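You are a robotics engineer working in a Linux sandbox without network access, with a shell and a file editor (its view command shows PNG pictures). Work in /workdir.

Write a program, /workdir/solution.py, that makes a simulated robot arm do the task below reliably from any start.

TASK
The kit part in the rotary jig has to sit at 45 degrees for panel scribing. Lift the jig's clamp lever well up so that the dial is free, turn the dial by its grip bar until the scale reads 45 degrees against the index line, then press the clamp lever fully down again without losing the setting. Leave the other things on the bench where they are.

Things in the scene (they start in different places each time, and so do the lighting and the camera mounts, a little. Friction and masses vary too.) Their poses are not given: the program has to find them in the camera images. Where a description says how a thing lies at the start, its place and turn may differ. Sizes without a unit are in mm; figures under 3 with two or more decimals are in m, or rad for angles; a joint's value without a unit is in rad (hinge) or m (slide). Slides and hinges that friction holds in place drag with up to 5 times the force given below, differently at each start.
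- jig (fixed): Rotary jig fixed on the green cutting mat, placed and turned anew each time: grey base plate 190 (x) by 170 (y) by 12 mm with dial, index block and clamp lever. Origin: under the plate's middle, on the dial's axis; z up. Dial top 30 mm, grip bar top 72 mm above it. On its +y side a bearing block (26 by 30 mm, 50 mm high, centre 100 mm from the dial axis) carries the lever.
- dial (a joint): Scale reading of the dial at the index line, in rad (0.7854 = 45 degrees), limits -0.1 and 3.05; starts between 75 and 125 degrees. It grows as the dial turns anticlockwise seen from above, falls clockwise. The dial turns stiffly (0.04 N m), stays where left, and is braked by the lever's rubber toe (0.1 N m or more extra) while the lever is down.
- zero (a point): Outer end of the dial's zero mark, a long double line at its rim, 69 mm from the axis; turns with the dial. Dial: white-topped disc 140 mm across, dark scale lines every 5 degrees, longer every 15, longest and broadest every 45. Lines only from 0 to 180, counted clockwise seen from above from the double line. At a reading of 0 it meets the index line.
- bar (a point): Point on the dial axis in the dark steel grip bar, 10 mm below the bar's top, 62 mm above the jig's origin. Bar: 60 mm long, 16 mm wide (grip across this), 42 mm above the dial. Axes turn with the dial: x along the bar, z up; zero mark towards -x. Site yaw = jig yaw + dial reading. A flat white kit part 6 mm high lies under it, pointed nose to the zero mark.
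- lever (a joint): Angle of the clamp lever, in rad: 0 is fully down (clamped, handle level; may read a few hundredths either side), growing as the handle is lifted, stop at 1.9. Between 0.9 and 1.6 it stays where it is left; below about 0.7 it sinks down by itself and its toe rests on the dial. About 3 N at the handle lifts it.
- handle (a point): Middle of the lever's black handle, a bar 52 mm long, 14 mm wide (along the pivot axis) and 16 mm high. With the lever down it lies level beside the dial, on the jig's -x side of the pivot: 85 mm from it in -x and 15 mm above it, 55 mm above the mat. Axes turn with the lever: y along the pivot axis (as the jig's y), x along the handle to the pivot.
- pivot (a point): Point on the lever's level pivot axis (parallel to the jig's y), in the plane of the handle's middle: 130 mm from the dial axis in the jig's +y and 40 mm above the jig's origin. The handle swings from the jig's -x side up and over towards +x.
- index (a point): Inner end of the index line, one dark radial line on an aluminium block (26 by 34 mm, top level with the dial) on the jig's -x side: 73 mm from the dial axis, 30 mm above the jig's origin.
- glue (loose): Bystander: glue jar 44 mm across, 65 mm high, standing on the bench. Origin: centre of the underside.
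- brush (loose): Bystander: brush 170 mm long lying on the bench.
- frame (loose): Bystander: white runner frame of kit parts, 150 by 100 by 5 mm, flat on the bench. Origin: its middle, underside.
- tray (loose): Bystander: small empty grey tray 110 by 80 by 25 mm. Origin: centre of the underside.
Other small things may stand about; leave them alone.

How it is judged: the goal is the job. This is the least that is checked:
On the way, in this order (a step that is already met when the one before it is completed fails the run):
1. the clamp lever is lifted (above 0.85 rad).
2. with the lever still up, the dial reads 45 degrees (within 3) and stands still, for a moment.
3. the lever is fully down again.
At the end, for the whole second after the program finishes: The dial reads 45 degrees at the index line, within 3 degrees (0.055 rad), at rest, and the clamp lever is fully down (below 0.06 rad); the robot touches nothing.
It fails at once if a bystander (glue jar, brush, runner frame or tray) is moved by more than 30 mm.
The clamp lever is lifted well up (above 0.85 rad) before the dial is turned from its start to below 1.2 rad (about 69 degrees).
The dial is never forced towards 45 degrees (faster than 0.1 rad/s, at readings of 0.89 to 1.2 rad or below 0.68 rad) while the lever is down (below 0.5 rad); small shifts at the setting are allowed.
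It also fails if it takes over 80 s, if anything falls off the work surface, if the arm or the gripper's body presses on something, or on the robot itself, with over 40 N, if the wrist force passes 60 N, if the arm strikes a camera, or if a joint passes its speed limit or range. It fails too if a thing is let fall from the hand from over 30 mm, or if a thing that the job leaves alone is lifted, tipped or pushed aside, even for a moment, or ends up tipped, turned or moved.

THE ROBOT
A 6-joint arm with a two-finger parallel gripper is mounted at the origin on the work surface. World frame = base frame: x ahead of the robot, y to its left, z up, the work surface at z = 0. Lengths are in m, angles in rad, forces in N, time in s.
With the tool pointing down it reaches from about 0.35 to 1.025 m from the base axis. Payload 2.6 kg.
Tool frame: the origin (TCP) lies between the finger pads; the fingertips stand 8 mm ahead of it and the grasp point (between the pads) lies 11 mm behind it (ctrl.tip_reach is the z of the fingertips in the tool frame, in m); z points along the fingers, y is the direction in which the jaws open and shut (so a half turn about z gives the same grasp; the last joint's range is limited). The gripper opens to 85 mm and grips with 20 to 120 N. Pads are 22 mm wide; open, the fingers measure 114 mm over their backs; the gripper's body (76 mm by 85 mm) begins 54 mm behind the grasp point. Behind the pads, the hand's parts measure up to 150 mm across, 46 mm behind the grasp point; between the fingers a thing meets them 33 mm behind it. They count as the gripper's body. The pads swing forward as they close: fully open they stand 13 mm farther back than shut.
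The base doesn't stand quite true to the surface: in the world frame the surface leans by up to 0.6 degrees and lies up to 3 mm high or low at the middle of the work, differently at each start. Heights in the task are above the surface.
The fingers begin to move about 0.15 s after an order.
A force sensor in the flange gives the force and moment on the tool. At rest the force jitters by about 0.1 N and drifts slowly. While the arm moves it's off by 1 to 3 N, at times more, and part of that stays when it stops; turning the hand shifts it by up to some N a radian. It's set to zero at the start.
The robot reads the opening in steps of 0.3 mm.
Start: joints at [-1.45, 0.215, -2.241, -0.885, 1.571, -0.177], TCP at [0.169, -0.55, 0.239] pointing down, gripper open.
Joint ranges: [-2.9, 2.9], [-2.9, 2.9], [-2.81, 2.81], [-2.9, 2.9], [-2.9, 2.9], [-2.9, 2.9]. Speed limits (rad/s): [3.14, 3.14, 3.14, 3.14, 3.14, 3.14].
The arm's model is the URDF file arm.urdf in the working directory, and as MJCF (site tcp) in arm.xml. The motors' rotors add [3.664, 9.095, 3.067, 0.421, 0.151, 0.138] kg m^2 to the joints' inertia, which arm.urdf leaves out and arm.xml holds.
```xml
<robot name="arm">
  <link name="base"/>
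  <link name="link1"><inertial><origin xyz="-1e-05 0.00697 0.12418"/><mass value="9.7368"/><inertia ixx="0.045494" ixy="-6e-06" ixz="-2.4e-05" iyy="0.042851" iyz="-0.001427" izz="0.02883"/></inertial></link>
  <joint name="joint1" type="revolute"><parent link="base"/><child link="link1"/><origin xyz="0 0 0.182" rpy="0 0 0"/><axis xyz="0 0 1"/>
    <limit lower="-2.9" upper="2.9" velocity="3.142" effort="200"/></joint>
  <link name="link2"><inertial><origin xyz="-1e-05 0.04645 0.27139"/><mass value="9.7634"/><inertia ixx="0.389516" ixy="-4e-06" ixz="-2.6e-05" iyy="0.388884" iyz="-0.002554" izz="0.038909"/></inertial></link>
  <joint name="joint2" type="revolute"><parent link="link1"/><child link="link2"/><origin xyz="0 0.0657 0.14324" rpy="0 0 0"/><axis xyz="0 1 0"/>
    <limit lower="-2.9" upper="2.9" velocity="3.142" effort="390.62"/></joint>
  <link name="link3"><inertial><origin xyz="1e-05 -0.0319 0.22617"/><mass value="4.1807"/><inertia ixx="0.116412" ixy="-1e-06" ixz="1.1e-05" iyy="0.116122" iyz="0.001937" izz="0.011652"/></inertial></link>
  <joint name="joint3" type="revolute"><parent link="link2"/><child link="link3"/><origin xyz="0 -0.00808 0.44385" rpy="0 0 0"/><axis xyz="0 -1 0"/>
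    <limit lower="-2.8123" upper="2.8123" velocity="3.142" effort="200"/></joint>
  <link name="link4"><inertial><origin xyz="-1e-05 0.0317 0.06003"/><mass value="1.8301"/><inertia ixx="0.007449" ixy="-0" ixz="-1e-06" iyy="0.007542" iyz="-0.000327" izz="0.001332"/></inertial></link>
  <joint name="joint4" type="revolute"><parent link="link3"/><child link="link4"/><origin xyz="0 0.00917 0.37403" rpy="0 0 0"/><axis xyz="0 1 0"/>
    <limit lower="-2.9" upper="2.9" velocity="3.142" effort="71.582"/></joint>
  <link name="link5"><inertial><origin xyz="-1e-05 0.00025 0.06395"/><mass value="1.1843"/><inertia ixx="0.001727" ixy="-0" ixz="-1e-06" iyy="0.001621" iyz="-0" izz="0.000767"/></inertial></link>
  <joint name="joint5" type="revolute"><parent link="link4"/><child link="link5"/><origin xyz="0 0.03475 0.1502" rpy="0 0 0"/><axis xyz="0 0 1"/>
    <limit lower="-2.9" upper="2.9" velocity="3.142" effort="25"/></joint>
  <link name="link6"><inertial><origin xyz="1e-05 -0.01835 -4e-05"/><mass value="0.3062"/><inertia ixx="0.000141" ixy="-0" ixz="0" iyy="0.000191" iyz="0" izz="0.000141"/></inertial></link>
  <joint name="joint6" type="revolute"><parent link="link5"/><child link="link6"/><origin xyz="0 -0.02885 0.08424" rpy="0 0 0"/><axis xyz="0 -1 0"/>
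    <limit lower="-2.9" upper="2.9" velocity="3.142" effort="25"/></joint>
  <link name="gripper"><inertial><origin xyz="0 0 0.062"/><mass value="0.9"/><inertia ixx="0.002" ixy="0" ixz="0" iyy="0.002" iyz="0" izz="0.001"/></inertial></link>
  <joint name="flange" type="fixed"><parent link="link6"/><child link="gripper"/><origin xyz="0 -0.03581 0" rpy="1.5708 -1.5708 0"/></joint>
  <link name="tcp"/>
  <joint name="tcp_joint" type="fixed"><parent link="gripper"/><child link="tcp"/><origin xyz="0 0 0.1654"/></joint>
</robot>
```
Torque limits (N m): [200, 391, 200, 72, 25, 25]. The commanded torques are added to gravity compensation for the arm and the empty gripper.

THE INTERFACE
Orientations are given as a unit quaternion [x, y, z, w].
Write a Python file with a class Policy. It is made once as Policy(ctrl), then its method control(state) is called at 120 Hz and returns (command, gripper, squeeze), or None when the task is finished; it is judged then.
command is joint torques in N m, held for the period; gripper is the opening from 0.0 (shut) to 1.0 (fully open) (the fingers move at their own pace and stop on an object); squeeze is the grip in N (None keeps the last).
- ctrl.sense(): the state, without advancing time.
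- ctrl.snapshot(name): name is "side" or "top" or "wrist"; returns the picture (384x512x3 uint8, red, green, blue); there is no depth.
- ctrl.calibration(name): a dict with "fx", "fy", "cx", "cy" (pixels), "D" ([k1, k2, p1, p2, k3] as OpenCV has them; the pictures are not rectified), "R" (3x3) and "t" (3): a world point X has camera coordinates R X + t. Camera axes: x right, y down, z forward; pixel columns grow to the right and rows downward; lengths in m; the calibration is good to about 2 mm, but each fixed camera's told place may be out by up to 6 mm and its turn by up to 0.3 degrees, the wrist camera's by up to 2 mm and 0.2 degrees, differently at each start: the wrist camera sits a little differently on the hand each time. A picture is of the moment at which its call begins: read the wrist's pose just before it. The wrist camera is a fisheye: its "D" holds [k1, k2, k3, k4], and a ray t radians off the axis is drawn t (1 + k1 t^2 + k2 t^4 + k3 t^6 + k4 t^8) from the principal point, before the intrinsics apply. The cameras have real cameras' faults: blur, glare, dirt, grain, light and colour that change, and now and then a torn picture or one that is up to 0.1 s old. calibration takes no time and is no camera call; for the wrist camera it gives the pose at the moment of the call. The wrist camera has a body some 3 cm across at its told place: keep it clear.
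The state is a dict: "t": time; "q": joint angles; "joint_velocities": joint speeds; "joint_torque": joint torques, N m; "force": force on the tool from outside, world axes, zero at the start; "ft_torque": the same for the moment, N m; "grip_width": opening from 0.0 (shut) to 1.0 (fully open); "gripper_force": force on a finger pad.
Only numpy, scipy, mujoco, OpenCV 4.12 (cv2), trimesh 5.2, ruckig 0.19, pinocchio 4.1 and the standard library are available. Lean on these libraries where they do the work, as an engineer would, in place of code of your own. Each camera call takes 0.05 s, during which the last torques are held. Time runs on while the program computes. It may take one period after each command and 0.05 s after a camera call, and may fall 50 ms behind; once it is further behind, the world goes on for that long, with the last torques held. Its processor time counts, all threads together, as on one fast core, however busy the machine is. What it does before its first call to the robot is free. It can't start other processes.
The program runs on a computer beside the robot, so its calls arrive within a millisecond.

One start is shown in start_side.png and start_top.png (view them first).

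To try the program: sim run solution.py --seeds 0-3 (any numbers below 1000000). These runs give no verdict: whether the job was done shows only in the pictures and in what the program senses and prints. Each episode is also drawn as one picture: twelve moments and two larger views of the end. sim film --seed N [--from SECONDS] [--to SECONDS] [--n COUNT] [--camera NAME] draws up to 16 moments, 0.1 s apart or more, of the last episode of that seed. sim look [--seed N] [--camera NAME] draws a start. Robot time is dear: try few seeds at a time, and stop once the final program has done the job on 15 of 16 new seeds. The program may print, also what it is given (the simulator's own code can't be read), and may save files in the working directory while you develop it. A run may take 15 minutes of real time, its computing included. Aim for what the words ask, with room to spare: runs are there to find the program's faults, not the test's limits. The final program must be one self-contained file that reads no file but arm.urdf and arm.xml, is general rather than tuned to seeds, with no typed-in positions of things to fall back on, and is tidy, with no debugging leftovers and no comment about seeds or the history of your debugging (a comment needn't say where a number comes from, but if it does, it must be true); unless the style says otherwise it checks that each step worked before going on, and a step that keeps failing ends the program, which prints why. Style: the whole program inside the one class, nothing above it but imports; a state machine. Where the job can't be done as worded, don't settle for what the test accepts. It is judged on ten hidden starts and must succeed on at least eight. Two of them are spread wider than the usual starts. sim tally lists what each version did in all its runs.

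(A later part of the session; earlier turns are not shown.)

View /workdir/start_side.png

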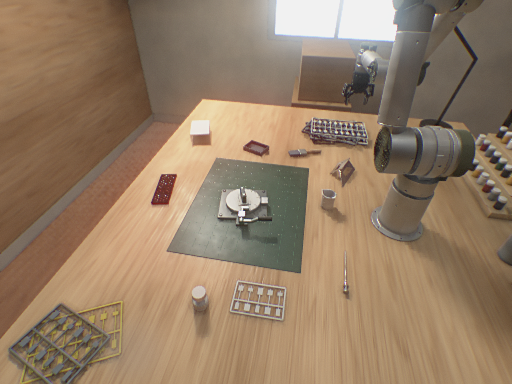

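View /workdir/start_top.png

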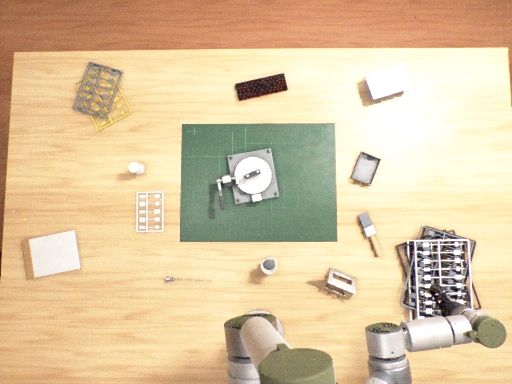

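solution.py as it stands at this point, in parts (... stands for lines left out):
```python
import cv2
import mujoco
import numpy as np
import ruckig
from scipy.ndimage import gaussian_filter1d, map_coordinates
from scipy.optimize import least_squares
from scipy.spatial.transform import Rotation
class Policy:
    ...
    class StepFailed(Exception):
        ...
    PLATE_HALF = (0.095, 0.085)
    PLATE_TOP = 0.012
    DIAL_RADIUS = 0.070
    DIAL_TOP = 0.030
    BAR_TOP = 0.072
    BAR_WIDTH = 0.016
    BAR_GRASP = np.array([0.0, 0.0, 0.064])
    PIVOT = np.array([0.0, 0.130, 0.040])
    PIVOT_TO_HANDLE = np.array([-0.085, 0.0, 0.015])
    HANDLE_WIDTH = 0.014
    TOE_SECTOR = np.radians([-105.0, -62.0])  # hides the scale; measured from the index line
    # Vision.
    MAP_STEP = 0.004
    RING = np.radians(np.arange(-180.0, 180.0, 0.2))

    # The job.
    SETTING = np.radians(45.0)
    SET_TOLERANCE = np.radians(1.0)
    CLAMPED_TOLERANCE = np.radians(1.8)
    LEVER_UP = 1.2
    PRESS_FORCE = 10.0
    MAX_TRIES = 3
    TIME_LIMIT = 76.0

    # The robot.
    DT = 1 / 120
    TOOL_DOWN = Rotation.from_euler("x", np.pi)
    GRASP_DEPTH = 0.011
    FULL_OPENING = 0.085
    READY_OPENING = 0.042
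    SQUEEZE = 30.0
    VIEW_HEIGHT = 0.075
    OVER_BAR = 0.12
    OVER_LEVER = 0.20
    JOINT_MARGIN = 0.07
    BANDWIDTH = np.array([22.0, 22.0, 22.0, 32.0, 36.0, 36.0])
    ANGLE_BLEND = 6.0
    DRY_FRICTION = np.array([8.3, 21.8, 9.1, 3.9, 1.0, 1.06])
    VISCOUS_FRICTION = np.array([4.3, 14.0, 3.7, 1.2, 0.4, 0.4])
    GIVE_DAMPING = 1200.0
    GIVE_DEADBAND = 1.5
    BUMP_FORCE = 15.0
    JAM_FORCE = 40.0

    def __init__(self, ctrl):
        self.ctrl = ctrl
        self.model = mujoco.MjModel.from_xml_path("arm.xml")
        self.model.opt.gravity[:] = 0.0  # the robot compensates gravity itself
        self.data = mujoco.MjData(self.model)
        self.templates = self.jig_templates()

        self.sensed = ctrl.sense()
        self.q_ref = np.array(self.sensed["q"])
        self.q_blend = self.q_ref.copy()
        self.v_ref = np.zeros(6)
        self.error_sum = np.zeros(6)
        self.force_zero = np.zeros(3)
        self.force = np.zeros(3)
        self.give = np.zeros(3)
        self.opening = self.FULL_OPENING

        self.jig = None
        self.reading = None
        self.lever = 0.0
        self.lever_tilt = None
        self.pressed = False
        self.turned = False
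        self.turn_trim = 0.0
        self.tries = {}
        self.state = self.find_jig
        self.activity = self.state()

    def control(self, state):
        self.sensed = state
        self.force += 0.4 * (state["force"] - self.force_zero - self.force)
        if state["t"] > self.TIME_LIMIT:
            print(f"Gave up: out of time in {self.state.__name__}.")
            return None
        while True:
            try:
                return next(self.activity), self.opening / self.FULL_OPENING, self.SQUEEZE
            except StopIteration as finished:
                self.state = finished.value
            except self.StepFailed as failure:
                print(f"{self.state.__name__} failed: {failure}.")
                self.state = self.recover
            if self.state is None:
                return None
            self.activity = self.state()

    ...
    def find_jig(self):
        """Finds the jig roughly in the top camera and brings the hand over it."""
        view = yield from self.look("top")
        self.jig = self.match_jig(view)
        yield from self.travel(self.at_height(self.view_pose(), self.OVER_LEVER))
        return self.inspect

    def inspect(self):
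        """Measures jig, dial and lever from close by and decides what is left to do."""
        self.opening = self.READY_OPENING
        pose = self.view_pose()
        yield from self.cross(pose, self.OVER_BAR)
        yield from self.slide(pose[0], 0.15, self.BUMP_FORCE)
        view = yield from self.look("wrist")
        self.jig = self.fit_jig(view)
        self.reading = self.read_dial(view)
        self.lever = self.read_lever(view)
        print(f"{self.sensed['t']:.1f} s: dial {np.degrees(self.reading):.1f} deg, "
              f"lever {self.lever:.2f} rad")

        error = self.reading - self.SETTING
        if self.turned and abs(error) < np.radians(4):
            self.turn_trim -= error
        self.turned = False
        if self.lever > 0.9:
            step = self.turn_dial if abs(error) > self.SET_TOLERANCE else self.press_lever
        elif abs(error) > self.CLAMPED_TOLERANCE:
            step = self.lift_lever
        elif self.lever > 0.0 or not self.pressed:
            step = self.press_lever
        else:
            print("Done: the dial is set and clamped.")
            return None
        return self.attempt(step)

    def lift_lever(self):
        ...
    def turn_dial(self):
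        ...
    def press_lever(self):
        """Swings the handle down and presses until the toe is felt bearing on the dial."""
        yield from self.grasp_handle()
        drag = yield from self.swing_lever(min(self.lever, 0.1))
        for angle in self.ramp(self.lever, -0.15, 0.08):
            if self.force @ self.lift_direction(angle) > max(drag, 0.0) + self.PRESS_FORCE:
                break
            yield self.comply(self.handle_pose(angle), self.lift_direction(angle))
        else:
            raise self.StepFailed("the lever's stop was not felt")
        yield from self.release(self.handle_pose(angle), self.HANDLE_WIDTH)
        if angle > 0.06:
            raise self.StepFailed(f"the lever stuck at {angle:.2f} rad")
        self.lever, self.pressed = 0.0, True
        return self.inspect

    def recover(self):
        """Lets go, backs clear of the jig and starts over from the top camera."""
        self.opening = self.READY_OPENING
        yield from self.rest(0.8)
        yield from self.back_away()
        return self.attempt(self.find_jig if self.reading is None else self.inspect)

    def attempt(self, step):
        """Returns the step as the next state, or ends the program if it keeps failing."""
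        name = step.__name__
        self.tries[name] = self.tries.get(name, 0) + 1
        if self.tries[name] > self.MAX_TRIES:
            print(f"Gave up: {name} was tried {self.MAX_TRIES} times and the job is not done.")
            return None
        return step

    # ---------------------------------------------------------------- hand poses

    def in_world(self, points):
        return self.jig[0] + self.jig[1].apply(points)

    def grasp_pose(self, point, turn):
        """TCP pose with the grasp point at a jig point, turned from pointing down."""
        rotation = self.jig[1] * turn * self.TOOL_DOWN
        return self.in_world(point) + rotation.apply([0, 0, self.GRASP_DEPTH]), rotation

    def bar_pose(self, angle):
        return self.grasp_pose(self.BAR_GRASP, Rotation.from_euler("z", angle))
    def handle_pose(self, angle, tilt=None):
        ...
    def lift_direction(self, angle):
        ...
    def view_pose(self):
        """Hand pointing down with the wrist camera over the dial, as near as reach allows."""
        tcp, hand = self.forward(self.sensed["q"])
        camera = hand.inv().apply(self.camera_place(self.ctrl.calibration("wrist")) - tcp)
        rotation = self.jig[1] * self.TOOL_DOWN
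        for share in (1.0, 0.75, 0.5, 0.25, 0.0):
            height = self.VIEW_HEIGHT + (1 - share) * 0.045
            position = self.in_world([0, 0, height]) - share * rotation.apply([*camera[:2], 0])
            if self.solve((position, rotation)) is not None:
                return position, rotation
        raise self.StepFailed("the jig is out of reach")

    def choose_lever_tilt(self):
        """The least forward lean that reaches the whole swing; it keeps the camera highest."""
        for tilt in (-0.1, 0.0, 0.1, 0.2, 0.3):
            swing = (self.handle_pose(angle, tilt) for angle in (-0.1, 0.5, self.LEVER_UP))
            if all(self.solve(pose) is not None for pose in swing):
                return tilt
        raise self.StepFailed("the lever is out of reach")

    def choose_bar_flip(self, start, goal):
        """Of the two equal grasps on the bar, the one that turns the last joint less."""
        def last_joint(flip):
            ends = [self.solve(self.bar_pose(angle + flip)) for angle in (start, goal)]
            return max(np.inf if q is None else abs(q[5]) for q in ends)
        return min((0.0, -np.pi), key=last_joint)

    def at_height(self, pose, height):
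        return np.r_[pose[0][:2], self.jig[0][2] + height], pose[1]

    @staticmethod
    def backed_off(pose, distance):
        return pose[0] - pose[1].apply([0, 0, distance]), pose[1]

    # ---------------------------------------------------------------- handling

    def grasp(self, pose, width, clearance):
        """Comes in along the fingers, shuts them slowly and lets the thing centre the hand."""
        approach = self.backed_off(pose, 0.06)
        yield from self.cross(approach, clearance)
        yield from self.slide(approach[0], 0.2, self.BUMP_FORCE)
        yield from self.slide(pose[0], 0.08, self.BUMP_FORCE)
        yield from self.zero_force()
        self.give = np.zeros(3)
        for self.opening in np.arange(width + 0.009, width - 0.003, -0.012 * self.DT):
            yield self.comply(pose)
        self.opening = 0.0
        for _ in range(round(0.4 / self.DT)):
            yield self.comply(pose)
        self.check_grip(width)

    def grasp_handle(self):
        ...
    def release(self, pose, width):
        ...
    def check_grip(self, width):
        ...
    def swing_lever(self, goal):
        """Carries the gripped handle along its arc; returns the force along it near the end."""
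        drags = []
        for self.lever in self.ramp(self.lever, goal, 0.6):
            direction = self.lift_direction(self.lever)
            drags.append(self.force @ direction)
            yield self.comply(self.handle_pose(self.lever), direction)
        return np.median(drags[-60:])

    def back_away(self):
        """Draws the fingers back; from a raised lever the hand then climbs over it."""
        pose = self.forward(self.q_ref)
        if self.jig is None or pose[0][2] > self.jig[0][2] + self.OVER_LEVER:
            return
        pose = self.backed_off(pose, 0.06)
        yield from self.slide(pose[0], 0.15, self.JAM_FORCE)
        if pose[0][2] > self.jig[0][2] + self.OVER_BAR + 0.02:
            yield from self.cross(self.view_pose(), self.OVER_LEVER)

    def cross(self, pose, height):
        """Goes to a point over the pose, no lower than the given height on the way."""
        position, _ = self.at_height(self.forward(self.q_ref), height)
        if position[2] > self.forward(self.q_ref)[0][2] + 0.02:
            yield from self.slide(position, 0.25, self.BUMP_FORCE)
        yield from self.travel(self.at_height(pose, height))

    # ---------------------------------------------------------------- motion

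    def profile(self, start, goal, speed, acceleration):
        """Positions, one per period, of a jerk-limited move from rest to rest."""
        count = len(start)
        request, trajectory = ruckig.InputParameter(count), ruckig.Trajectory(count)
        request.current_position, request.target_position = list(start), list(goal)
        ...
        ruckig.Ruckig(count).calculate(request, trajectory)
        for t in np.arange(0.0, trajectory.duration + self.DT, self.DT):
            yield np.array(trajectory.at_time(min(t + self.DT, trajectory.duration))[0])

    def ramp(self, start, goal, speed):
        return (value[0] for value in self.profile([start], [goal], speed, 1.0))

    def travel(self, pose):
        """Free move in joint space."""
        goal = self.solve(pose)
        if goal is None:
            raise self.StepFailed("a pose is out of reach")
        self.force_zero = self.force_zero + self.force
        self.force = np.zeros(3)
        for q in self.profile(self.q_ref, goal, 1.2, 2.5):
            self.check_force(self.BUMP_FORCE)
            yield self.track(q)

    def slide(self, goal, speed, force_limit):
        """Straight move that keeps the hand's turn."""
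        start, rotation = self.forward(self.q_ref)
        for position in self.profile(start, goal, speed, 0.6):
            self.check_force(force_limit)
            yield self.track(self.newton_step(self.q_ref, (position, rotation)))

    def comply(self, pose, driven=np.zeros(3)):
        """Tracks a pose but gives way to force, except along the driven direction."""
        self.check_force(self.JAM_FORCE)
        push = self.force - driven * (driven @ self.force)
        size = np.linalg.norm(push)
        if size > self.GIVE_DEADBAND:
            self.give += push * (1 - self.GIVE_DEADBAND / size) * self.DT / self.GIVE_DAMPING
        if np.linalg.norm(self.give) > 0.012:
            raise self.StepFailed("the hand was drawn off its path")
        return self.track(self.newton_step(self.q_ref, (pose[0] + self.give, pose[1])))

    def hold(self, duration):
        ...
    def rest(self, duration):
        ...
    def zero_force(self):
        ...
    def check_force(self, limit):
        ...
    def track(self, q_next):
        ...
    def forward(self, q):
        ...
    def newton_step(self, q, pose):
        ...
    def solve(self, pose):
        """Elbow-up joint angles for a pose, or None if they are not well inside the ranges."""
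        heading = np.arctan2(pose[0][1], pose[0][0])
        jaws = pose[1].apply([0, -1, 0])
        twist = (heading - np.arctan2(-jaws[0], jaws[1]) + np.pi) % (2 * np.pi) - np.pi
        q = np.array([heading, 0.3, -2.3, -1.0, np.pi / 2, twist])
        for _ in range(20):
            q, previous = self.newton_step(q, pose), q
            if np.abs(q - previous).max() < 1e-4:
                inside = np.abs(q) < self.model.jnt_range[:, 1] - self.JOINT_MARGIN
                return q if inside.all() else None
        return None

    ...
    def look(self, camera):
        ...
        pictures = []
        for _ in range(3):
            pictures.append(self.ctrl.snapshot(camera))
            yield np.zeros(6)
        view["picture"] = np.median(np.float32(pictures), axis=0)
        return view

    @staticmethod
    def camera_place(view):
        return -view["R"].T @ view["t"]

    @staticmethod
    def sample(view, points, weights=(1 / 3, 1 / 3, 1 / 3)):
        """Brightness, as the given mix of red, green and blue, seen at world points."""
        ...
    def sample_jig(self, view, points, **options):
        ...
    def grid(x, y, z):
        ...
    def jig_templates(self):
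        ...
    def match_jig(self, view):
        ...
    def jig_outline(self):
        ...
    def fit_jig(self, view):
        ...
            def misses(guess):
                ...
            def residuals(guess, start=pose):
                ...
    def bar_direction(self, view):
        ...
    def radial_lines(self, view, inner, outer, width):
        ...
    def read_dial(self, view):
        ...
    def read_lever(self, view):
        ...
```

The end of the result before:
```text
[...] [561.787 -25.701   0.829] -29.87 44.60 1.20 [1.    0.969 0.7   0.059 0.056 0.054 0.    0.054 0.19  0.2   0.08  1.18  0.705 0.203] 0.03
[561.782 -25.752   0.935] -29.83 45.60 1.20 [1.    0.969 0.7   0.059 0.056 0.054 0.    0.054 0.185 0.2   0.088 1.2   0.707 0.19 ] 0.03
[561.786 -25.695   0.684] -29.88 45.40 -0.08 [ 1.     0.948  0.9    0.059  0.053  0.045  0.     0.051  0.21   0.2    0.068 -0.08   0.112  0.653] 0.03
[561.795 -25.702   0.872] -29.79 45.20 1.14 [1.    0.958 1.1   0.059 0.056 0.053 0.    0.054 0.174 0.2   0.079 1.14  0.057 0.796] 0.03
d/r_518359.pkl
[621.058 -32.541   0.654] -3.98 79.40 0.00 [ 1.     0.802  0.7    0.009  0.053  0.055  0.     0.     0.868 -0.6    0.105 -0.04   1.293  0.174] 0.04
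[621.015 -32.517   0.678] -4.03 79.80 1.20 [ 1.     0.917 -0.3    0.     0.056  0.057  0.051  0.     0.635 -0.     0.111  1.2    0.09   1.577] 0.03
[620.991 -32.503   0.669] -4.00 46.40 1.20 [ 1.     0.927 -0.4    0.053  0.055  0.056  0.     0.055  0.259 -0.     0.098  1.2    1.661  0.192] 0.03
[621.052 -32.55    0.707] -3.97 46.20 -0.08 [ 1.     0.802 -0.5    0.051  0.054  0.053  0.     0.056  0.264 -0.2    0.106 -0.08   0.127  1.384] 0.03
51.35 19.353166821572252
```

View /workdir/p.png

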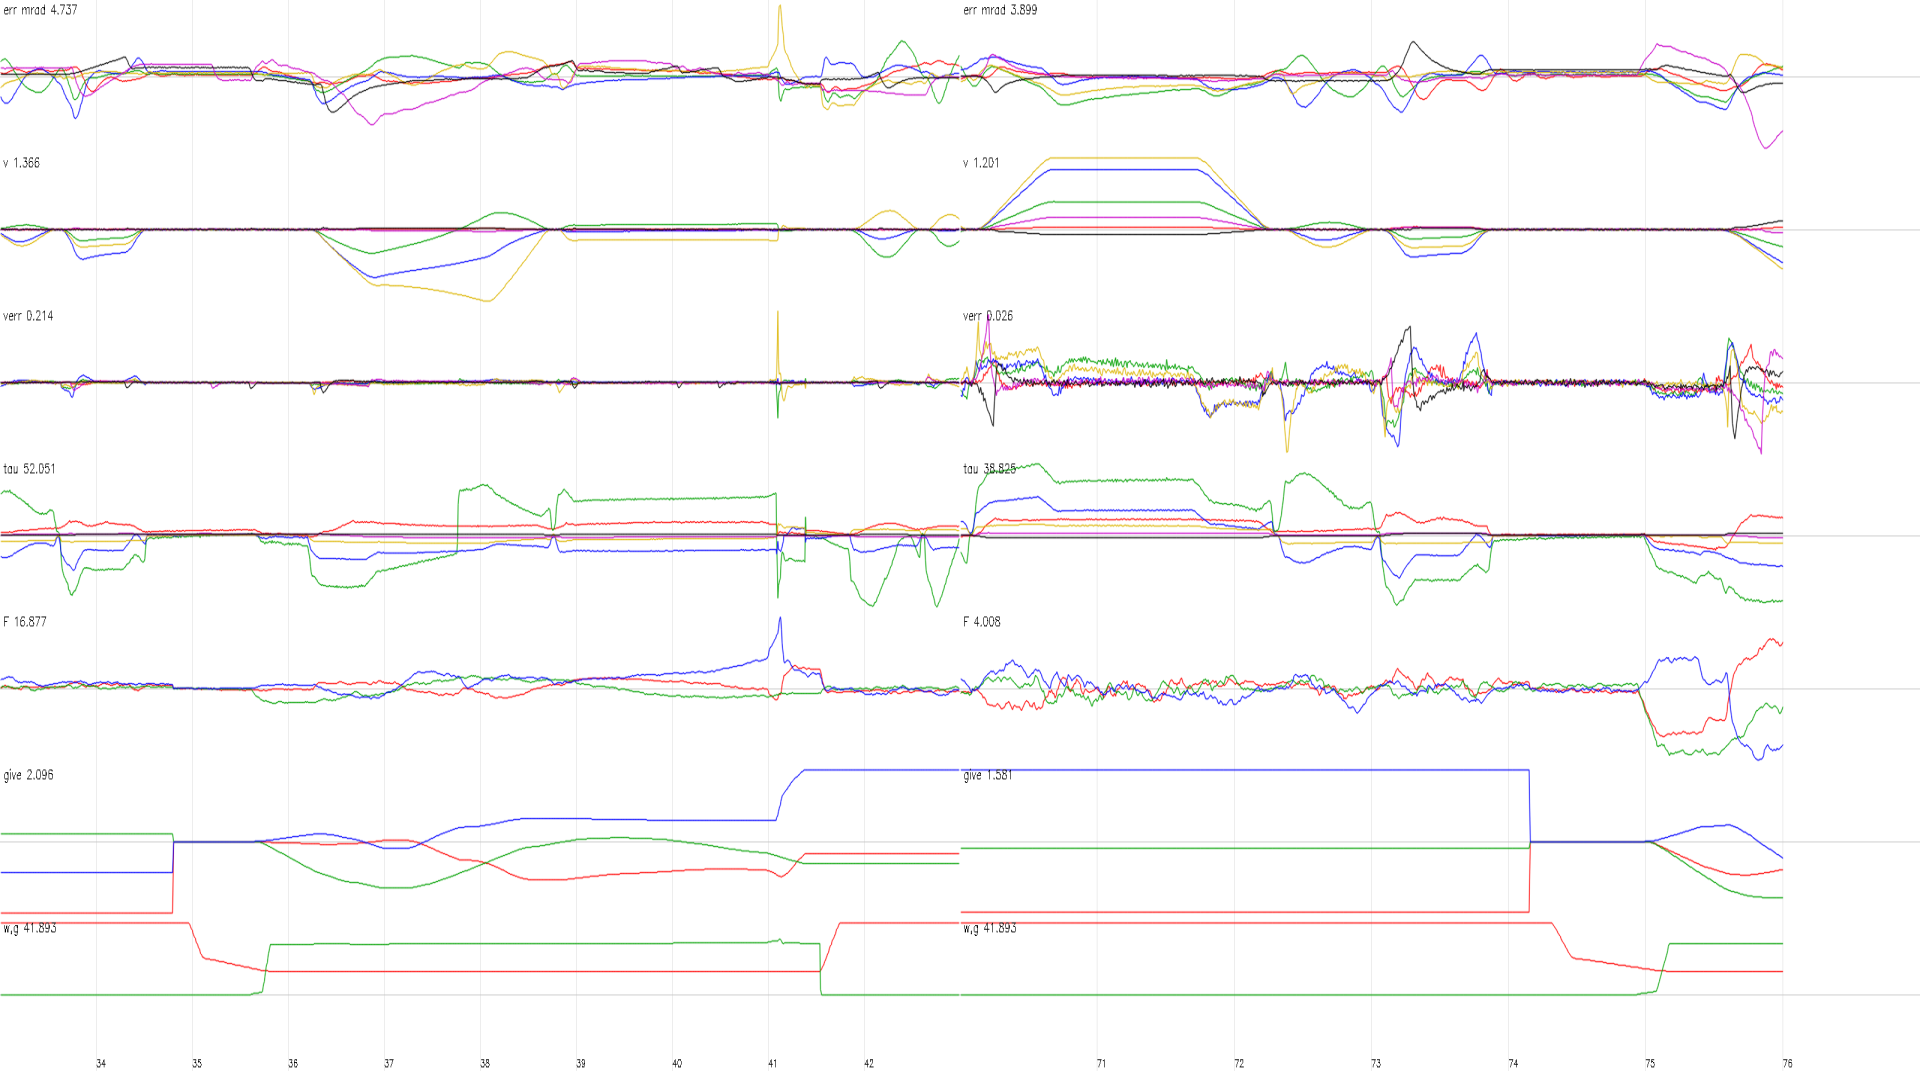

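```bash
cd /workdir; python - <<'E'
exec(open('ed.py').read())
rep("    TIME_LIMIT = 76.0\n","""    TIME_LIMIT = 80.0
    TIME_TO_FINISH = {"lift_lever": 38.0, "turn_dial": 26.0, "press_lever": 16.0}
""")
rep("CLAMPED_TOLERANCE = np.radians(1.8)","CLAMPED_TOLERANCE = np.radians(2.0)")
between('        if state["t"] > self.TIME_LIMIT',"        while True","")
rep("""                print(f"{self.state.__name__} failed: {failure}.")
                self.state = self.recover
""","""                print(f"{self.state.__name__} failed: {failure}.")
                self.failures.append(failure)
                self.state = self.recover if len(self.failures) <= self.MAX_TRIES + 1 else None
""")
rep("        self.tries = {}\n","        self.tries = dict.fromkeys(self.TIME_TO_FINISH, 0)\n        self.failures = []\n")
between("    def recover","    # ---------------------------------------------------------------- hand poses",'''    def recover(self):
        """Lets go, backs clear of the jig and looks again, unless steps keep failing."""
        self.opening = self.READY_OPENING
        yield from self.rest(0.8)
        yield from self.back_away()
        if len(self.failures) > self.MAX_TRIES:
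            print(f"Gave up after {len(self.failures)} failed steps; the last: {self.failures[-1]}.")
            return None
        return self.find_jig if self.reading is None else self.inspect

    def attempt(self, step):
        """The step as the next state, or the end if it keeps failing or time is too short."""
        name = step.__name__
        self.tries[name] += 1
        if self.tries[name] > self.MAX_TRIES:
            print(f"Gave up: {name} was tried {self.MAX_TRIES} times and the job is not done.")
        elif self.sensed["t"] + self.TIME_TO_FINISH[name] > self.TIME_LIMIT:
            print(f"Gave up: {name} is needed, but too little time is left.")
        else:
            return step
        return None

''')
rep("""            step = self.turn_dial if abs(error) > self.SET_TOLERANCE else self.press_lever
""","""            tolerance = self.SET_TOLERANCE if self.tries["turn_dial"] < 2 else self.CLAMPED_TOLERANCE
            step = self.turn_dial if abs(error) > tolerance else self.press_lever
""")
rep("        if self.turned and","        # What a turn leaves over is an offset between hand and camera; the next one allows for it.\n        if self.turned and")
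rep("self.swing_lever(min(self.lever, 0.1))\n        for angle in self.ramp(self.lever, -0.15, 0.08)","self.swing_lever(min(self.lever, 0.08))\n        for angle in self.ramp(self.lever, -0.2, 0.1)")
rep("""        for self.opening in np.arange(width + 0.009, width - 0.003, -0.012 * self.DT):
""","""        for opening in np.arange(width + 0.009, width - 0.003, -0.012 * self.DT):
            self.opening = opening
""")
rep("""        for self.lever in self.ramp(self.lever, goal, 0.6):
            direction = self.lift_direction(self.lever)
            drags.append(self.force @ direction)
            yield self.comply(self.handle_pose(self.lever), direction)
""","""        for angle in self.ramp(self.lever, goal, 0.6):
            self.lever, direction = angle, self.lift_direction(angle)
            drags.append(self.force @ direction)
            yield self.comply(self.handle_pose(angle), direction)
""")
rep("goal, 1.2, 2.5)","goal, 1.6, 3.0)")
rep("goal, speed, 0.6):\n            self.check","goal, speed, 0.8):\n            self.check")
rep("""        approach = self.backed_off(pose, 0.06)
        yield from self.cross(approach, clearance)
        yield from self.slide(approach[0], 0.2, self.BUMP_FORCE)
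""","""        approach = self.backed_off(pose, 0.06)
        yield from self.cross(approach, clearance)
        yield from self.slide(approach[0], 0.2, self.BUMP_FORCE)
""")
rep('''over the dial, as near as reach allows."""''','''over the dial, as near as reach allows.

        After a failure the view is taken from a little to one side, which moves any glare.
        """
        side = (0.0, -0.03, 0.03)[len(self.failures) % 3]''')
rep("self.in_world([0, 0, height])","self.in_world([0, side, height])")
rep("""        self.jig = self.match_jig(view)
""","""        self.jig = self.match_jig(view)
""")
rep('''        view = yield from self.look("top")
        self.jig = self.match_jig(view)
''','''        self.jig = self.match_jig((yield from self.look("top")))
''')
rep("self.find_jig if self.reading is None else self.inspect","self.find_jig if self.jig is None else self.inspect")
rep("        self.reading = None\n","        self.reading = None\n")
save()
E
cat > clr.py <<'E'
import numpy as np,itertools
from solution import Policy,Rotation
q0=np.array([-1.45,0.215,-2.241,-0.885,1.571,-0.177]);cam=np.array([.0837,-.0198,-.1343])
class C:
    def sense(s): return dict(q=q0)
    def calibration(s,n):
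        a,R=p.forward(p.sensed['q']);return dict(R=np.eye(3),t=-(a+R.apply(cam)))
p=Policy(C());rows=[]
for x,y,yaw in itertools.product((.48,.52,.6,.74),(-.22,0,.2),(-45,-30,0,30,45)):
    p.jig=(np.array([x,y,0]),Rotation.from_euler('z',yaw,degrees=True))
    try:
        p.lever_tilt=p.choose_lever_tilt();V=p.view_pose()
        def seg(a,b):
            Q=[a+(b-a)*u for u in np.linspace(0,1,30)];P=[p.forward(q) for q in Q]
            return min(a[2] for a,R in P)*1e3
        S=lambda pose,h:p.solve(p.at_height(pose,h))
        v1,v2=S(V,.12),S(V,.2);up=p.backed_off(p.handle_pose(1.2),.06);h=p.handle_pose(1.2)
        r=[seg(q0,v2),seg(v2,S(up,.2)),seg(v1,S(p.backed_off(p.handle_pose(0),.06),.12))]
        for rd in (1.3,2.2):
            f=p.choose_bar_flip(rd,.785);r+=[seg(v1,S(p.bar_pose(rd+f),.12)),S(p.bar_pose(rd+f),.12)[5]*100]
        Q=np.array([p.solve(p.handle_pose(a)) for a in np.arange(0,1.21,.05)])
        print(x,y,yaw,p.lever_tilt,np.round(r),'view z %.0f cam z %.0f  vmax %.2f'%(V[0][2]*1e3,(h[0]+h[1].apply(cam))[2]*1e3,abs(np.diff(Q,axis=0)).max()/.05*.6))
    except (p.StepFailed,TypeError) as e: print(x,y,yaw,e)
E
python clr.py
```

```text
0.48 -0.22 -45 -0.1 [ 200.  161.  120.  118. -114.  118. -204.] view z 75 cam z 106  vmax 1.44
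0.48 -0.22 -30 -0.1 [ 200.  159.  120.  118. -140.  118.   84.] view z 75 cam z 106  vmax 1.76
0.48 -0.22 0 0.2 [200. 136. 119. 119. 122. 119.  32.] view z 75 cam z 63  vmax 1.79
0.48 -0.22 30 the lever is out of reach
0.48 -0.22 45 the lever is out of reach
0.48 0 -45 -0.1 [ 200.  163.  119.  119.  -73.  119. -163.] view z 86 cam z 106  vmax 1.06
0.48 0 -30 -0.1 [ 200.  160.  120.  120.  -99.  120. -189.] view z 98 cam z 106  vmax 1.36
0.48 0 0 0.1 [ 200.  144.  119.  119. -151.  119.   73.] view z 98 cam z 77  vmax 2.00
0.48 0 30 the lever is out of reach
0.48 0 45 the lever is out of reach
0.48 0.2 -45 -0.1 [ 200.  165.  117.  120.  -32.  120. -122.] view z 75 cam z 106  vmax 1.15
0.48 0.2 -30 -0.1 [ 200.  164.  118.  119.  -58.  119. -148.] view z 75 cam z 106  vmax 1.08
0.48 0.2 0 -0.1 [ 200.  162.  120.  118. -110.  118. -200.] view z 75 cam z 106  vmax 1.42
0.48 0.2 30 unsupported operand type(s) for -: 'NoneType' and 'float'
0.48 0.2 45 0.2 [200. 137. 118. 119. 125. 119.  35.] view z 75 cam z 63  vmax 1.83
0.52 -0.22 -45 -0.1 [ 200.  160.  120.  119. -110.  119. -200.] view z 75 cam z 106  vmax 1.33
0.52 -0.22 -30 -0.1 [ 200.  158.  120.  119. -136.  119. -226.] view z 75 cam z 106  vmax 1.59
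0.52 -0.22 0 unsupported operand type(s) for -: 'NoneType' and 'float'
0.52 -0.22 30 0.2 [200. 134. 119. 120.  74. 120. -16.] view z 75 cam z 63  vmax 1.28
0.52 -0.22 45 0.1 [200. 147. 116. 120.  48. 120. -42.] view z 75 cam z 77  vmax 1.35
0.52 0 -45 -0.1 [ 200.  163.  119.  119.  -71.  119. -161.] view z 75 cam z 106  vmax 1.05
0.52 0 -30 -0.1 [ 200.  162.  120.  118.  -97.  118. -187.] view z 75 cam z 106  vmax 1.26
0.52 0 0 -0.1 [ 200.  159.  119.  118. -150.  118.   75.] view z 75 cam z 106  vmax 1.92
0.52 0 30 0.3 [200. 128. 116. 119. 112. 119.  22.] view z 75 cam z 50  vmax 1.66
0.52 0 45 the lever is out of reach
0.52 0.2 -45 -0.1 [ 200.  164.  118.  120.  -33.  120. -123.] view z 75 cam z 106  vmax 1.17
0.52 0.2 -30 -0.1 [ 200.  163.  119.  119.  -59.  119. -149.] view z 75 cam z 106  vmax 1.12
0.52 0.2 0 -0.1 [ 200.  160.  120.  119. -112.  119. -202.] view z 75 cam z 106  vmax 1.36
0.52 0.2 30 -0.1 [ 200.  156.  118.  119. -164.  119.   60.] view z 75 cam z 106  vmax 1.86
0.52 0.2 45 unsupported operand type(s) for -: 'NoneType' and 'float'
0.6 -0.22 -45 -0.1 [ 200.  163.  120.  119. -103.  119. -193.] view z 75 cam z 106  vmax 1.25
0.6 -0.22 -30 -0.1 [ 200.  161.  120.  119. -129.  119. -219.] view z 75 cam z 106  vmax 1.37
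0.6 -0.22 0 -0.1 [ 200.  154.  117.  120. -181.  120.   43.] view z 75 cam z 106  vmax 1.55
0.6 -0.22 30 -0.1 [200. 156. 115. 120.  81. 120.  -9.] view z 75 cam z 106  vmax 1.09
0.6 -0.22 45 -0.1 [200. 162. 116. 120.  55. 120. -35.] view z 75 cam z 106  vmax 1.22
0.6 0 -45 -0.1 [ 200.  162.  119.  119.  -68.  119. -158.] view z 75 cam z 106  vmax 1.16
0.6 0 -30 -0.1 [ 200.  161.  120.  119.  -95.  119. -185.] view z 75 cam z 106  vmax 1.14
0.6 0 0 -0.1 [ 200.  157.  119.  119. -147.  119.   77.] view z 75 cam z 106  vmax 1.58
0.6 0 30 -0.1 [200. 153. 115. 120. 115. 120.  25.] view z 75 cam z 106  vmax 1.64
0.6 0 45 -0.1 [200. 155. 113. 120.  89. 120.  -1.] view z 75 cam z 106  vmax 1.35
0.6 0.2 -45 -0.1 [ 200.  165.  119.  120.  -35.  120. -125.] view z 75 cam z 106  vmax 1.24
0.6 0.2 -30 -0.1 [ 200.  163.  119.  120.  -62.  120. -152.] view z 75 cam z 106  vmax 1.24
0.6 0.2 0 -0.1 [ 200.  162.  120.  119. -114.  119. -204.] view z 75 cam z 106  vmax 1.27
0.6 0.2 30 -0.1 [ 200.  155.  118.  119. -166.  119.   58.] view z 75 cam z 106  vmax 1.57
0.6 0.2 45 -0.1 [200. 154. 116. 120. 122. 120.  32.] view z 75 cam z 106  vmax 1.53
0.74 -0.22 -45 the lever is out of reach
0.74 -0.22 -30 the lever is out of reach
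0.74 -0.22 0 unsupported operand type(s) for -: 'NoneType' and 'float'
0.74 -0.22 30 -0.1 [200. 158. 117. 120.  90. 120.  -0.] view z 75 cam z 106  vmax 1.23
0.74 -0.22 45 -0.1 [200. 162. 117. 120.  64. 120. -26.] view z 75 cam z 106  vmax 1.25
0.74 0 -45 the lever is out of reach
0.74 0 -30 the lever is out of reach
0.74 0 0 the lever is out of reach
0.74 0 30 -0.1 [200. 158. 117. 120. 118. 120.  28.] view z 75 cam z 106  vmax 1.27
0.74 0 45 -0.1 [200. 157. 117. 120.  92. 120.   2.] view z 75 cam z 106  vmax 1.18
0.74 0.2 -45 the lever is out of reach
0.74 0.2 -30 the lever is out of reach
0.74 0.2 0 the lever is out of reach
0.74 0.2 30 unsupported operand type(s) for -: 'NoneType' and 'float'
0.74 0.2 45 unsupported operand type(s) for -: 'NoneType' and 'float'
```

```bash
cd /workdir; python - <<'E'
exec(open('ed.py').read())
rep("LEVER_UP = 1.2","LEVER_UP = 1.15")
rep("    JOINT_MARGIN = 0.07\n","    JOINT_MARGIN = 0.07\n    LEAST_ELBOW_BEND = 0.55\n    BACK_OFF = 0.05\n")
between("    def choose_lever_tilt","    def choose_bar_flip",'''    def choose_lever_tilt(self):
        """The hand's lean on the level handle: near upright, as far as reach allows."""
        for tilt in (-0.1, 0.0, -0.2, 0.1, -0.3, 0.2, -0.4, 0.3):
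            swing = [self.handle_pose(angle, tilt) for angle in (-0.1, 0.3, 0.7, self.LEVER_UP)]
            swing += [self.at_height(self.backed_off(swing[0]), self.OVER_BAR),
                      self.at_height(self.backed_off(swing[-1]), self.OVER_LEVER),
                      self.backed_off(swing[0]), self.backed_off(swing[-1])]
            if all(self.solve(pose) is not None for pose in swing):
                return tilt
        raise self.StepFailed("the lever is out of reach")

''')
between("    @staticmethod\n    def backed_off","    # ---------------------------------------------------------------- handling",'''    def backed_off(self, pose):
        return pose[0] - pose[1].apply([0, 0, self.BACK_OFF]), pose[1]

''')
rep("""        approach = self.backed_off(pose, 0.06)
        yield from self.cross(approach, clearance)
        yield from self.slide(approach[0], 0.2, self.BUMP_FORCE)
        yield from self.slide(pose[0], 0.08, self.BUMP_FORCE)
""","""        yield from self.cross(self.backed_off(pose), clearance)
        yield from self.move(self.backed_off(pose), 0.2)
        yield from self.move(pose, 0.08)
""")
rep("self.slide(pose[0], 0.15, self.BUMP_FORCE)","self.move(pose, 0.15)")
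rep("""        pose = self.backed_off(pose, 0.06)
        yield from self.slide(pose[0], 0.15, self.JAM_FORCE)
""","""        pose = self.backed_off(pose)
        yield from self.move(pose, 0.15)
""")
between("        position, _ = self.at_height","    # ---------------------------------------------------------------- motion",'''        here = self.forward(self.q_ref)
        if here[0][2] < self.jig[0][2] + height - 0.02:
            yield from self.move(self.at_height(here, height), 0.25)
        yield from self.move(self.at_height(pose, height), 0.3)

''')
between("    def travel","    def comply",'''    def start_free_move(self, pose):
        """Joint angles at the move's end; bumps on the way count from the present force."""
        goal = self.solve(pose)
        if goal is None:
            raise self.StepFailed("a pose is out of reach")
        self.force_zero, self.force = self.force_zero + self.force, np.zeros(3)
        return goal

    def travel(self, pose):
        """Long move in joint space."""
        for q in self.profile(self.q_ref, self.start_free_move(pose), 1.4, 2.5):
            self.check_force(self.BUMP_FORCE)
            yield self.track(q)

    def move(self, pose, speed):
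        """Straight move, slowed if the joints have far to go."""
        joint_way = np.abs(self.start_free_move(pose) - self.q_ref).max()
        start, rotation = self.forward(self.q_ref)
        shift, turn = pose[0] - start, (pose[1] * rotation.inv()).as_rotvec()
        way = np.linalg.norm(shift)
        rate = 1 / max(way / speed, joint_way / 1.4, 0.05)
        acceleration = 1 / max(way / 0.8, joint_way / 2.6, 0.005)
        for (share,) in self.profile([0.0], [1.0], rate, acceleration):
            self.check_force(self.BUMP_FORCE)
            waypoint = start + share * shift, Rotation.from_rotvec(share * turn) * rotation
            yield self.track(self.newton_step(self.q_ref, waypoint))

''')
rep("return q if inside.all() else None","return q if inside.all() and q[2] < -self.LEAST_ELBOW_BEND else None")
save()
E
cat > clr.py <<'E'
import numpy as np,itertools,io,contextlib,sys
from multiprocessing import Pool
from solution import Policy,Rotation
q0=np.array([-1.45,0.215,-2.241,-0.885,1.571,-0.177]);cam=np.array([.0837,-.0198,-.1343])
def run(a):
    x,y,yaw,rd=a;J=(np.array([x,y,0]),Rotation.from_euler('z',yaw,degrees=True))
    class C:
        def sense(s): return dict(q=q0)
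        def calibration(s,n):
            a,R=p.forward(p.sensed['q']);return dict(R=np.eye(3),t=-(a+R.apply(cam)))
        def snapshot(s,n): return np.zeros((2,2,3))
    class P(Policy):
        def match_jig(s,v): return J
        fit_jig=match_jig
        def read_dial(s,v): return s.SETTING if s.tries['turn_dial'] else rd
        def read_lever(s,v): return s.lever
        def check_grip(s,w): pass
        def comply(s,pose,d=np.zeros(3)):
            s.force=d*12 if s.state.__name__=='press_lever' and s.lever<.081 and (J[1].inv().apply(pose[0]-J[0])[2]<.04) else np.zeros(3)
            return super().comply(pose,d)
    p=P(C());Q=[];t=0;o=io.StringIO();z4=1;zc=1
    with contextlib.redirect_stdout(o):
        while True:
            f=p.force+p.force_zero
            if p.state.__name__=='press_lever' and p.lever<.081 and p.opening==0 and p.forward(p.q_ref)[0][2]<.04: f=p.force_zero+[0,0,14]
            else: f=p.force_zero
            if p.control(dict(t=t,q=p.q_ref,joint_velocities=p.v_ref,force=f,grip_width=.5)) is None: break
            t+=1/120;Q.append(p.q_ref);z4=min(z4,p.data.body('link4').xpos[2]);zc=min(zc,p.data.site_xpos[0][2]+p.data.site_xmat[0][6:]@cam)
    Q=np.array(Q)
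    return '%s tilt %s T %.1f q3 %.2f %.2f q6 %.2f v %.2f z4 %.3f zc %.3f %s'%(a,p.lever_tilt,t,Q[:,2].min(),Q[:,2].max(),abs(Q[:,5]).max(),abs(np.diff(Q,axis=0)).max()*120,z4,zc,o.getvalue().splitlines()[-1][-45:])
with Pool(4) as P_:
    for r in P_.map(run,[(x,y,w,(1.31,2.18)[i%2]) for i,(x,y,w) in enumerate(itertools.product((.49,.53,.7,.75),(-.21,0,.19),(-40,-20,0,15,30)))]): print(r)
E
python clr.py
```

```text
(0.49, -0.21, -40, 1.31) tilt -0.1 T 42.5 q3 -2.67 -1.19 q6 1.21 v 1.45 z4 0.235 zc 0.112 Done: the dial is set and clamped.
(0.49, -0.21, -20, 2.18) tilt 0.0 T 43.5 q3 -2.69 -1.16 q6 2.11 v 1.62 z4 0.258 zc 0.098 Done: the dial is set and clamped.
(0.49, -0.21, 0, 1.31) tilt 0.2 T 43.1 q3 -2.67 -1.12 q6 1.76 v 1.56 z4 0.283 zc 0.069 Done: the dial is set and clamped.
(0.49, -0.21, 15, 2.18) tilt 0.3 T 43.7 q3 -2.69 -1.23 q6 1.50 v 1.47 z4 0.283 zc 0.055 Done: the dial is set and clamped.
(0.49, -0.21, 30, 1.31) tilt None T 13.2 q3 -2.59 -2.24 q6 1.30 v 1.40 z4 0.305 zc 0.209 er was tried 3 times and the job is not done.
(0.49, 0, -40, 2.18) tilt -0.1 T 44.2 q3 -2.71 -1.39 q6 1.69 v 1.40 z4 0.244 zc 0.112 Done: the dial is set and clamped.
(0.49, 0, -20, 1.31) tilt -0.1 T 42.7 q3 -2.73 -1.36 q6 1.17 v 1.52 z4 0.236 zc 0.112 Done: the dial is set and clamped.
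(0.49, 0, 0, 2.18) tilt 0.1 T 43.9 q3 -2.73 -1.20 q6 2.15 v 1.70 z4 0.282 zc 0.083 Done: the dial is set and clamped.
(0.49, 0, 15, 1.31) tilt 0.3 T 42.1 q3 -2.71 -1.11 q6 1.78 v 1.68 z4 0.283 zc 0.055 Done: the dial is set and clamped.
(0.49, 0, 30, 2.18) tilt None T 14.0 q3 -2.73 -2.24 q6 0.94 v 1.40 z4 0.305 zc 0.209 er was tried 3 times and the job is not done.
(0.49, 0.19, -40, 1.31) tilt -0.1 T 42.4 q3 -2.61 -1.41 q6 1.19 v 1.47 z4 0.254 zc 0.112 Done: the dial is set and clamped.
(0.49, 0.19, -20, 2.18) tilt -0.1 T 44.7 q3 -2.66 -1.26 q6 1.66 v 1.40 z4 0.244 zc 0.112 Done: the dial is set and clamped.
(0.49, 0.19, 0, 1.31) tilt -0.1 T 43.1 q3 -2.69 -1.22 q6 1.13 v 1.44 z4 0.237 zc 0.112 Done: the dial is set and clamped.
(0.49, 0.19, 15, 2.18) tilt -0.1 T 45.0 q3 -2.71 -1.26 q6 2.27 v 1.65 z4 0.233 zc 0.112 Done: the dial is set and clamped.
(0.49, 0.19, 30, 1.31) tilt 0.1 T 42.0 q3 -2.68 -1.11 q6 1.66 v 1.64 z4 0.282 zc 0.083 Done: the dial is set and clamped.
(0.53, -0.21, -40, 2.18) tilt -0.1 T 43.8 q3 -2.57 -1.02 q6 2.04 v 1.43 z4 0.236 zc 0.112 Done: the dial is set and clamped.
(0.53, -0.21, -20, 1.31) tilt -0.1 T 41.9 q3 -2.64 -1.12 q6 1.52 v 1.60 z4 0.232 zc 0.112 Done: the dial is set and clamped.
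(0.53, -0.21, 0, 2.18) tilt 0.0 T 42.9 q3 -2.70 -1.19 q6 1.80 v 1.58 z4 0.259 zc 0.098 Done: the dial is set and clamped.
(0.53, -0.21, 15, 1.31) tilt 0.1 T 42.2 q3 -2.70 -1.28 q6 1.54 v 1.46 z4 0.279 zc 0.083 Done: the dial is set and clamped.
(0.53, -0.21, 30, 2.18) tilt 0.2 T 42.8 q3 -2.69 -1.42 q6 1.28 v 1.68 z4 0.283 zc 0.069 Done: the dial is set and clamped.
(0.53, 0, -40, 1.31) tilt -0.1 T 42.5 q3 -2.65 -1.24 q6 0.84 v 1.40 z4 0.244 zc 0.112 Done: the dial is set and clamped.
(0.53, 0, -20, 2.18) tilt -0.1 T 44.6 q3 -2.68 -1.20 q6 2.02 v 1.44 z4 0.236 zc 0.112 Done: the dial is set and clamped.
(0.53, 0, 0, 1.31) tilt 0.0 T 41.5 q3 -2.69 -1.15 q6 1.50 v 1.63 z4 0.258 zc 0.098 Done: the dial is set and clamped.
(0.53, 0, 15, 2.18) tilt 0.1 T 44.0 q3 -2.69 -1.16 q6 1.90 v 1.60 z4 0.281 zc 0.083 Done: the dial is set and clamped.
(0.53, 0, 30, 1.31) tilt 0.3 T 43.5 q3 -2.66 -1.12 q6 1.64 v 1.51 z4 0.283 zc 0.055 Done: the dial is set and clamped.
(0.53, 0.19, -40, 2.18) tilt -0.1 T 43.8 q3 -2.51 -1.26 q6 1.32 v 1.48 z4 0.253 zc 0.112 Done: the dial is set and clamped.
(0.53, 0.19, -20, 1.31) tilt -0.1 T 42.3 q3 -2.56 -1.10 q6 0.83 v 1.40 z4 0.243 zc 0.112 Done: the dial is set and clamped.
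(0.53, 0.19, 0, 2.18) tilt -0.1 T 44.4 q3 -2.59 -1.05 q6 2.02 v 1.43 z4 0.236 zc 0.112 Done: the dial is set and clamped.
(0.53, 0.19, 15, 1.31) tilt -0.1 T 42.6 q3 -2.62 -1.11 q6 1.41 v 1.55 z4 0.233 zc 0.112 Done: the dial is set and clamped.
(0.53, 0.19, 30, 2.18) tilt 0.0 T 43.6 q3 -2.65 -1.09 q6 2.00 v 1.57 z4 0.259 zc 0.098 Done: the dial is set and clamped.
(0.7, -0.21, -40, 1.31) tilt -0.4 T 41.3 q3 -2.24 -0.64 q6 1.04 v 1.45 z4 0.154 zc 0.157 Done: the dial is set and clamped.
(0.7, -0.21, -20, 2.18) tilt -0.4 T 43.3 q3 -2.28 -0.77 q6 2.26 v 1.45 z4 0.142 zc 0.157 Done: the dial is set and clamped.
(0.7, -0.21, 0, 1.31) tilt -0.2 T 41.3 q3 -2.36 -0.59 q6 1.74 v 1.43 z4 0.207 zc 0.127 Done: the dial is set and clamped.
(0.7, -0.21, 15, 2.18) tilt -0.1 T 43.5 q3 -2.37 -0.73 q6 1.66 v 1.50 z4 0.239 zc 0.112 Done: the dial is set and clamped.
(0.7, -0.21, 30, 1.31) tilt -0.1 T 42.3 q3 -2.39 -1.09 q6 1.40 v 1.62 z4 0.248 zc 0.112 Done: the dial is set and clamped.
(0.7, 0, -40, 2.18) tilt -0.3 T 43.2 q3 -2.24 -0.68 q6 1.63 v 1.45 z4 0.200 zc 0.142 Done: the dial is set and clamped.
(0.7, 0, -20, 1.31) tilt -0.3 T 41.5 q3 -2.24 -0.63 q6 1.11 v 1.45 z4 0.182 zc 0.142 Done: the dial is set and clamped.
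(0.7, 0, 0, 2.18) tilt -0.3 T 43.9 q3 -2.37 -0.78 q6 2.21 v 1.40 z4 0.174 zc 0.142 Done: the dial is set and clamped.
(0.7, 0, 15, 1.31) tilt -0.2 T 41.4 q3 -2.43 -0.77 q6 1.72 v 1.40 z4 0.206 zc 0.127 Done: the dial is set and clamped.
(0.7, 0, 30, 2.18) tilt -0.1 T 43.6 q3 -2.45 -0.87 q6 1.69 v 1.47 z4 0.239 zc 0.112 Done: the dial is set and clamped.
(0.7, 0.19, -40, 1.31) tilt -0.3 T 41.3 q3 -2.24 -0.68 q6 1.10 v 1.46 z4 0.217 zc 0.142 Done: the dial is set and clamped.
(0.7, 0.19, -20, 2.18) tilt -0.4 T 43.2 q3 -2.24 -0.70 q6 1.71 v 1.44 z4 0.168 zc 0.157 Done: the dial is set and clamped.
(0.7, 0.19, 0, 1.31) tilt -0.4 T 41.8 q3 -2.24 -0.71 q6 1.19 v 1.40 z4 0.148 zc 0.157 Done: the dial is set and clamped.
(0.7, 0.19, 15, 2.18) tilt -0.3 T 44.2 q3 -2.30 -0.59 q6 2.22 v 1.42 z4 0.174 zc 0.142 Done: the dial is set and clamped.
(0.7, 0.19, 30, 1.31) tilt -0.2 T 41.8 q3 -2.36 -0.59 q6 1.71 v 1.42 z4 0.206 zc 0.127 Done: the dial is set and clamped.
(0.75, -0.21, -40, 2.18) tilt None T 12.8 q3 -2.24 -1.94 q6 0.34 v 1.40 z4 0.305 zc 0.209 er was tried 3 times and the job is not done.
(0.75, -0.21, -20, 1.31) tilt None T 12.7 q3 -2.24 -1.95 q6 0.18 v 1.40 z4 0.305 zc 0.209 er was tried 3 times and the job is not done.
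(0.75, -0.21, 0, 2.18) tilt -0.4 T 43.8 q3 -2.29 -0.73 q6 1.95 v 1.43 z4 0.146 zc 0.157 Done: the dial is set and clamped.
(0.75, -0.21, 15, 1.31) tilt -0.2 T 42.9 q3 -2.29 -0.59 q6 1.69 v 1.50 z4 0.215 zc 0.127 Done: the dial is set and clamped.
(0.75, -0.21, 30, 2.18) tilt -0.1 T 43.1 q3 -2.26 -0.83 q6 1.43 v 1.62 z4 0.247 zc 0.112 Done: the dial is set and clamped.
(0.75, 0, -40, 1.31) tilt None T 13.0 q3 -2.24 -1.97 q6 0.64 v 1.40 z4 0.305 zc 0.209 er was tried 3 times and the job is not done.
(0.75, 0, -20, 2.18) tilt None T 13.0 q3 -2.24 -2.03 q6 0.25 v 1.40 z4 0.305 zc 0.209 er was tried 3 times and the job is not done.
(0.75, 0, 0, 1.31) tilt -0.4 T 41.7 q3 -2.26 -0.68 q6 1.45 v 1.44 z4 0.142 zc 0.157 Done: the dial is set and clamped.
(0.75, 0, 15, 2.18) tilt -0.3 T 44.0 q3 -2.34 -0.67 q6 1.96 v 1.42 z4 0.177 zc 0.142 Done: the dial is set and clamped.
(0.75, 0, 30, 1.31) tilt -0.2 T 43.0 q3 -2.37 -0.77 q6 1.70 v 1.48 z4 0.215 zc 0.127 Done: the dial is set and clamped.
(0.75, 0.19, -40, 2.18) tilt None T 13.2 q3 -2.24 -1.85 q6 0.91 v 1.40 z4 0.305 zc 0.209 er was tried 3 times and the job is not done.
(0.75, 0.19, -20, 1.31) tilt None T 13.2 q3 -2.24 -1.92 q6 0.53 v 1.40 z4 0.305 zc 0.209 er was tried 3 times and the job is not done.
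(0.75, 0.19, 0, 2.18) tilt None T 13.1 q3 -2.24 -1.96 q6 0.18 v 1.40 z4 0.305 zc 0.209 er was tried 3 times and the job is not done.
(0.75, 0.19, 15, 1.31) tilt None T 13.1 q3 -2.24 -1.96 q6 0.23 v 1.40 z4 0.305 zc 0.209 er was tried 3 times and the job is not done.
(0.75, 0.19, 30, 2.18) tilt -0.4 T 44.1 q3 -2.31 -0.77 q6 1.95 v 1.44 z4 0.146 zc 0.157 Done: the dial is set and clamped.
```

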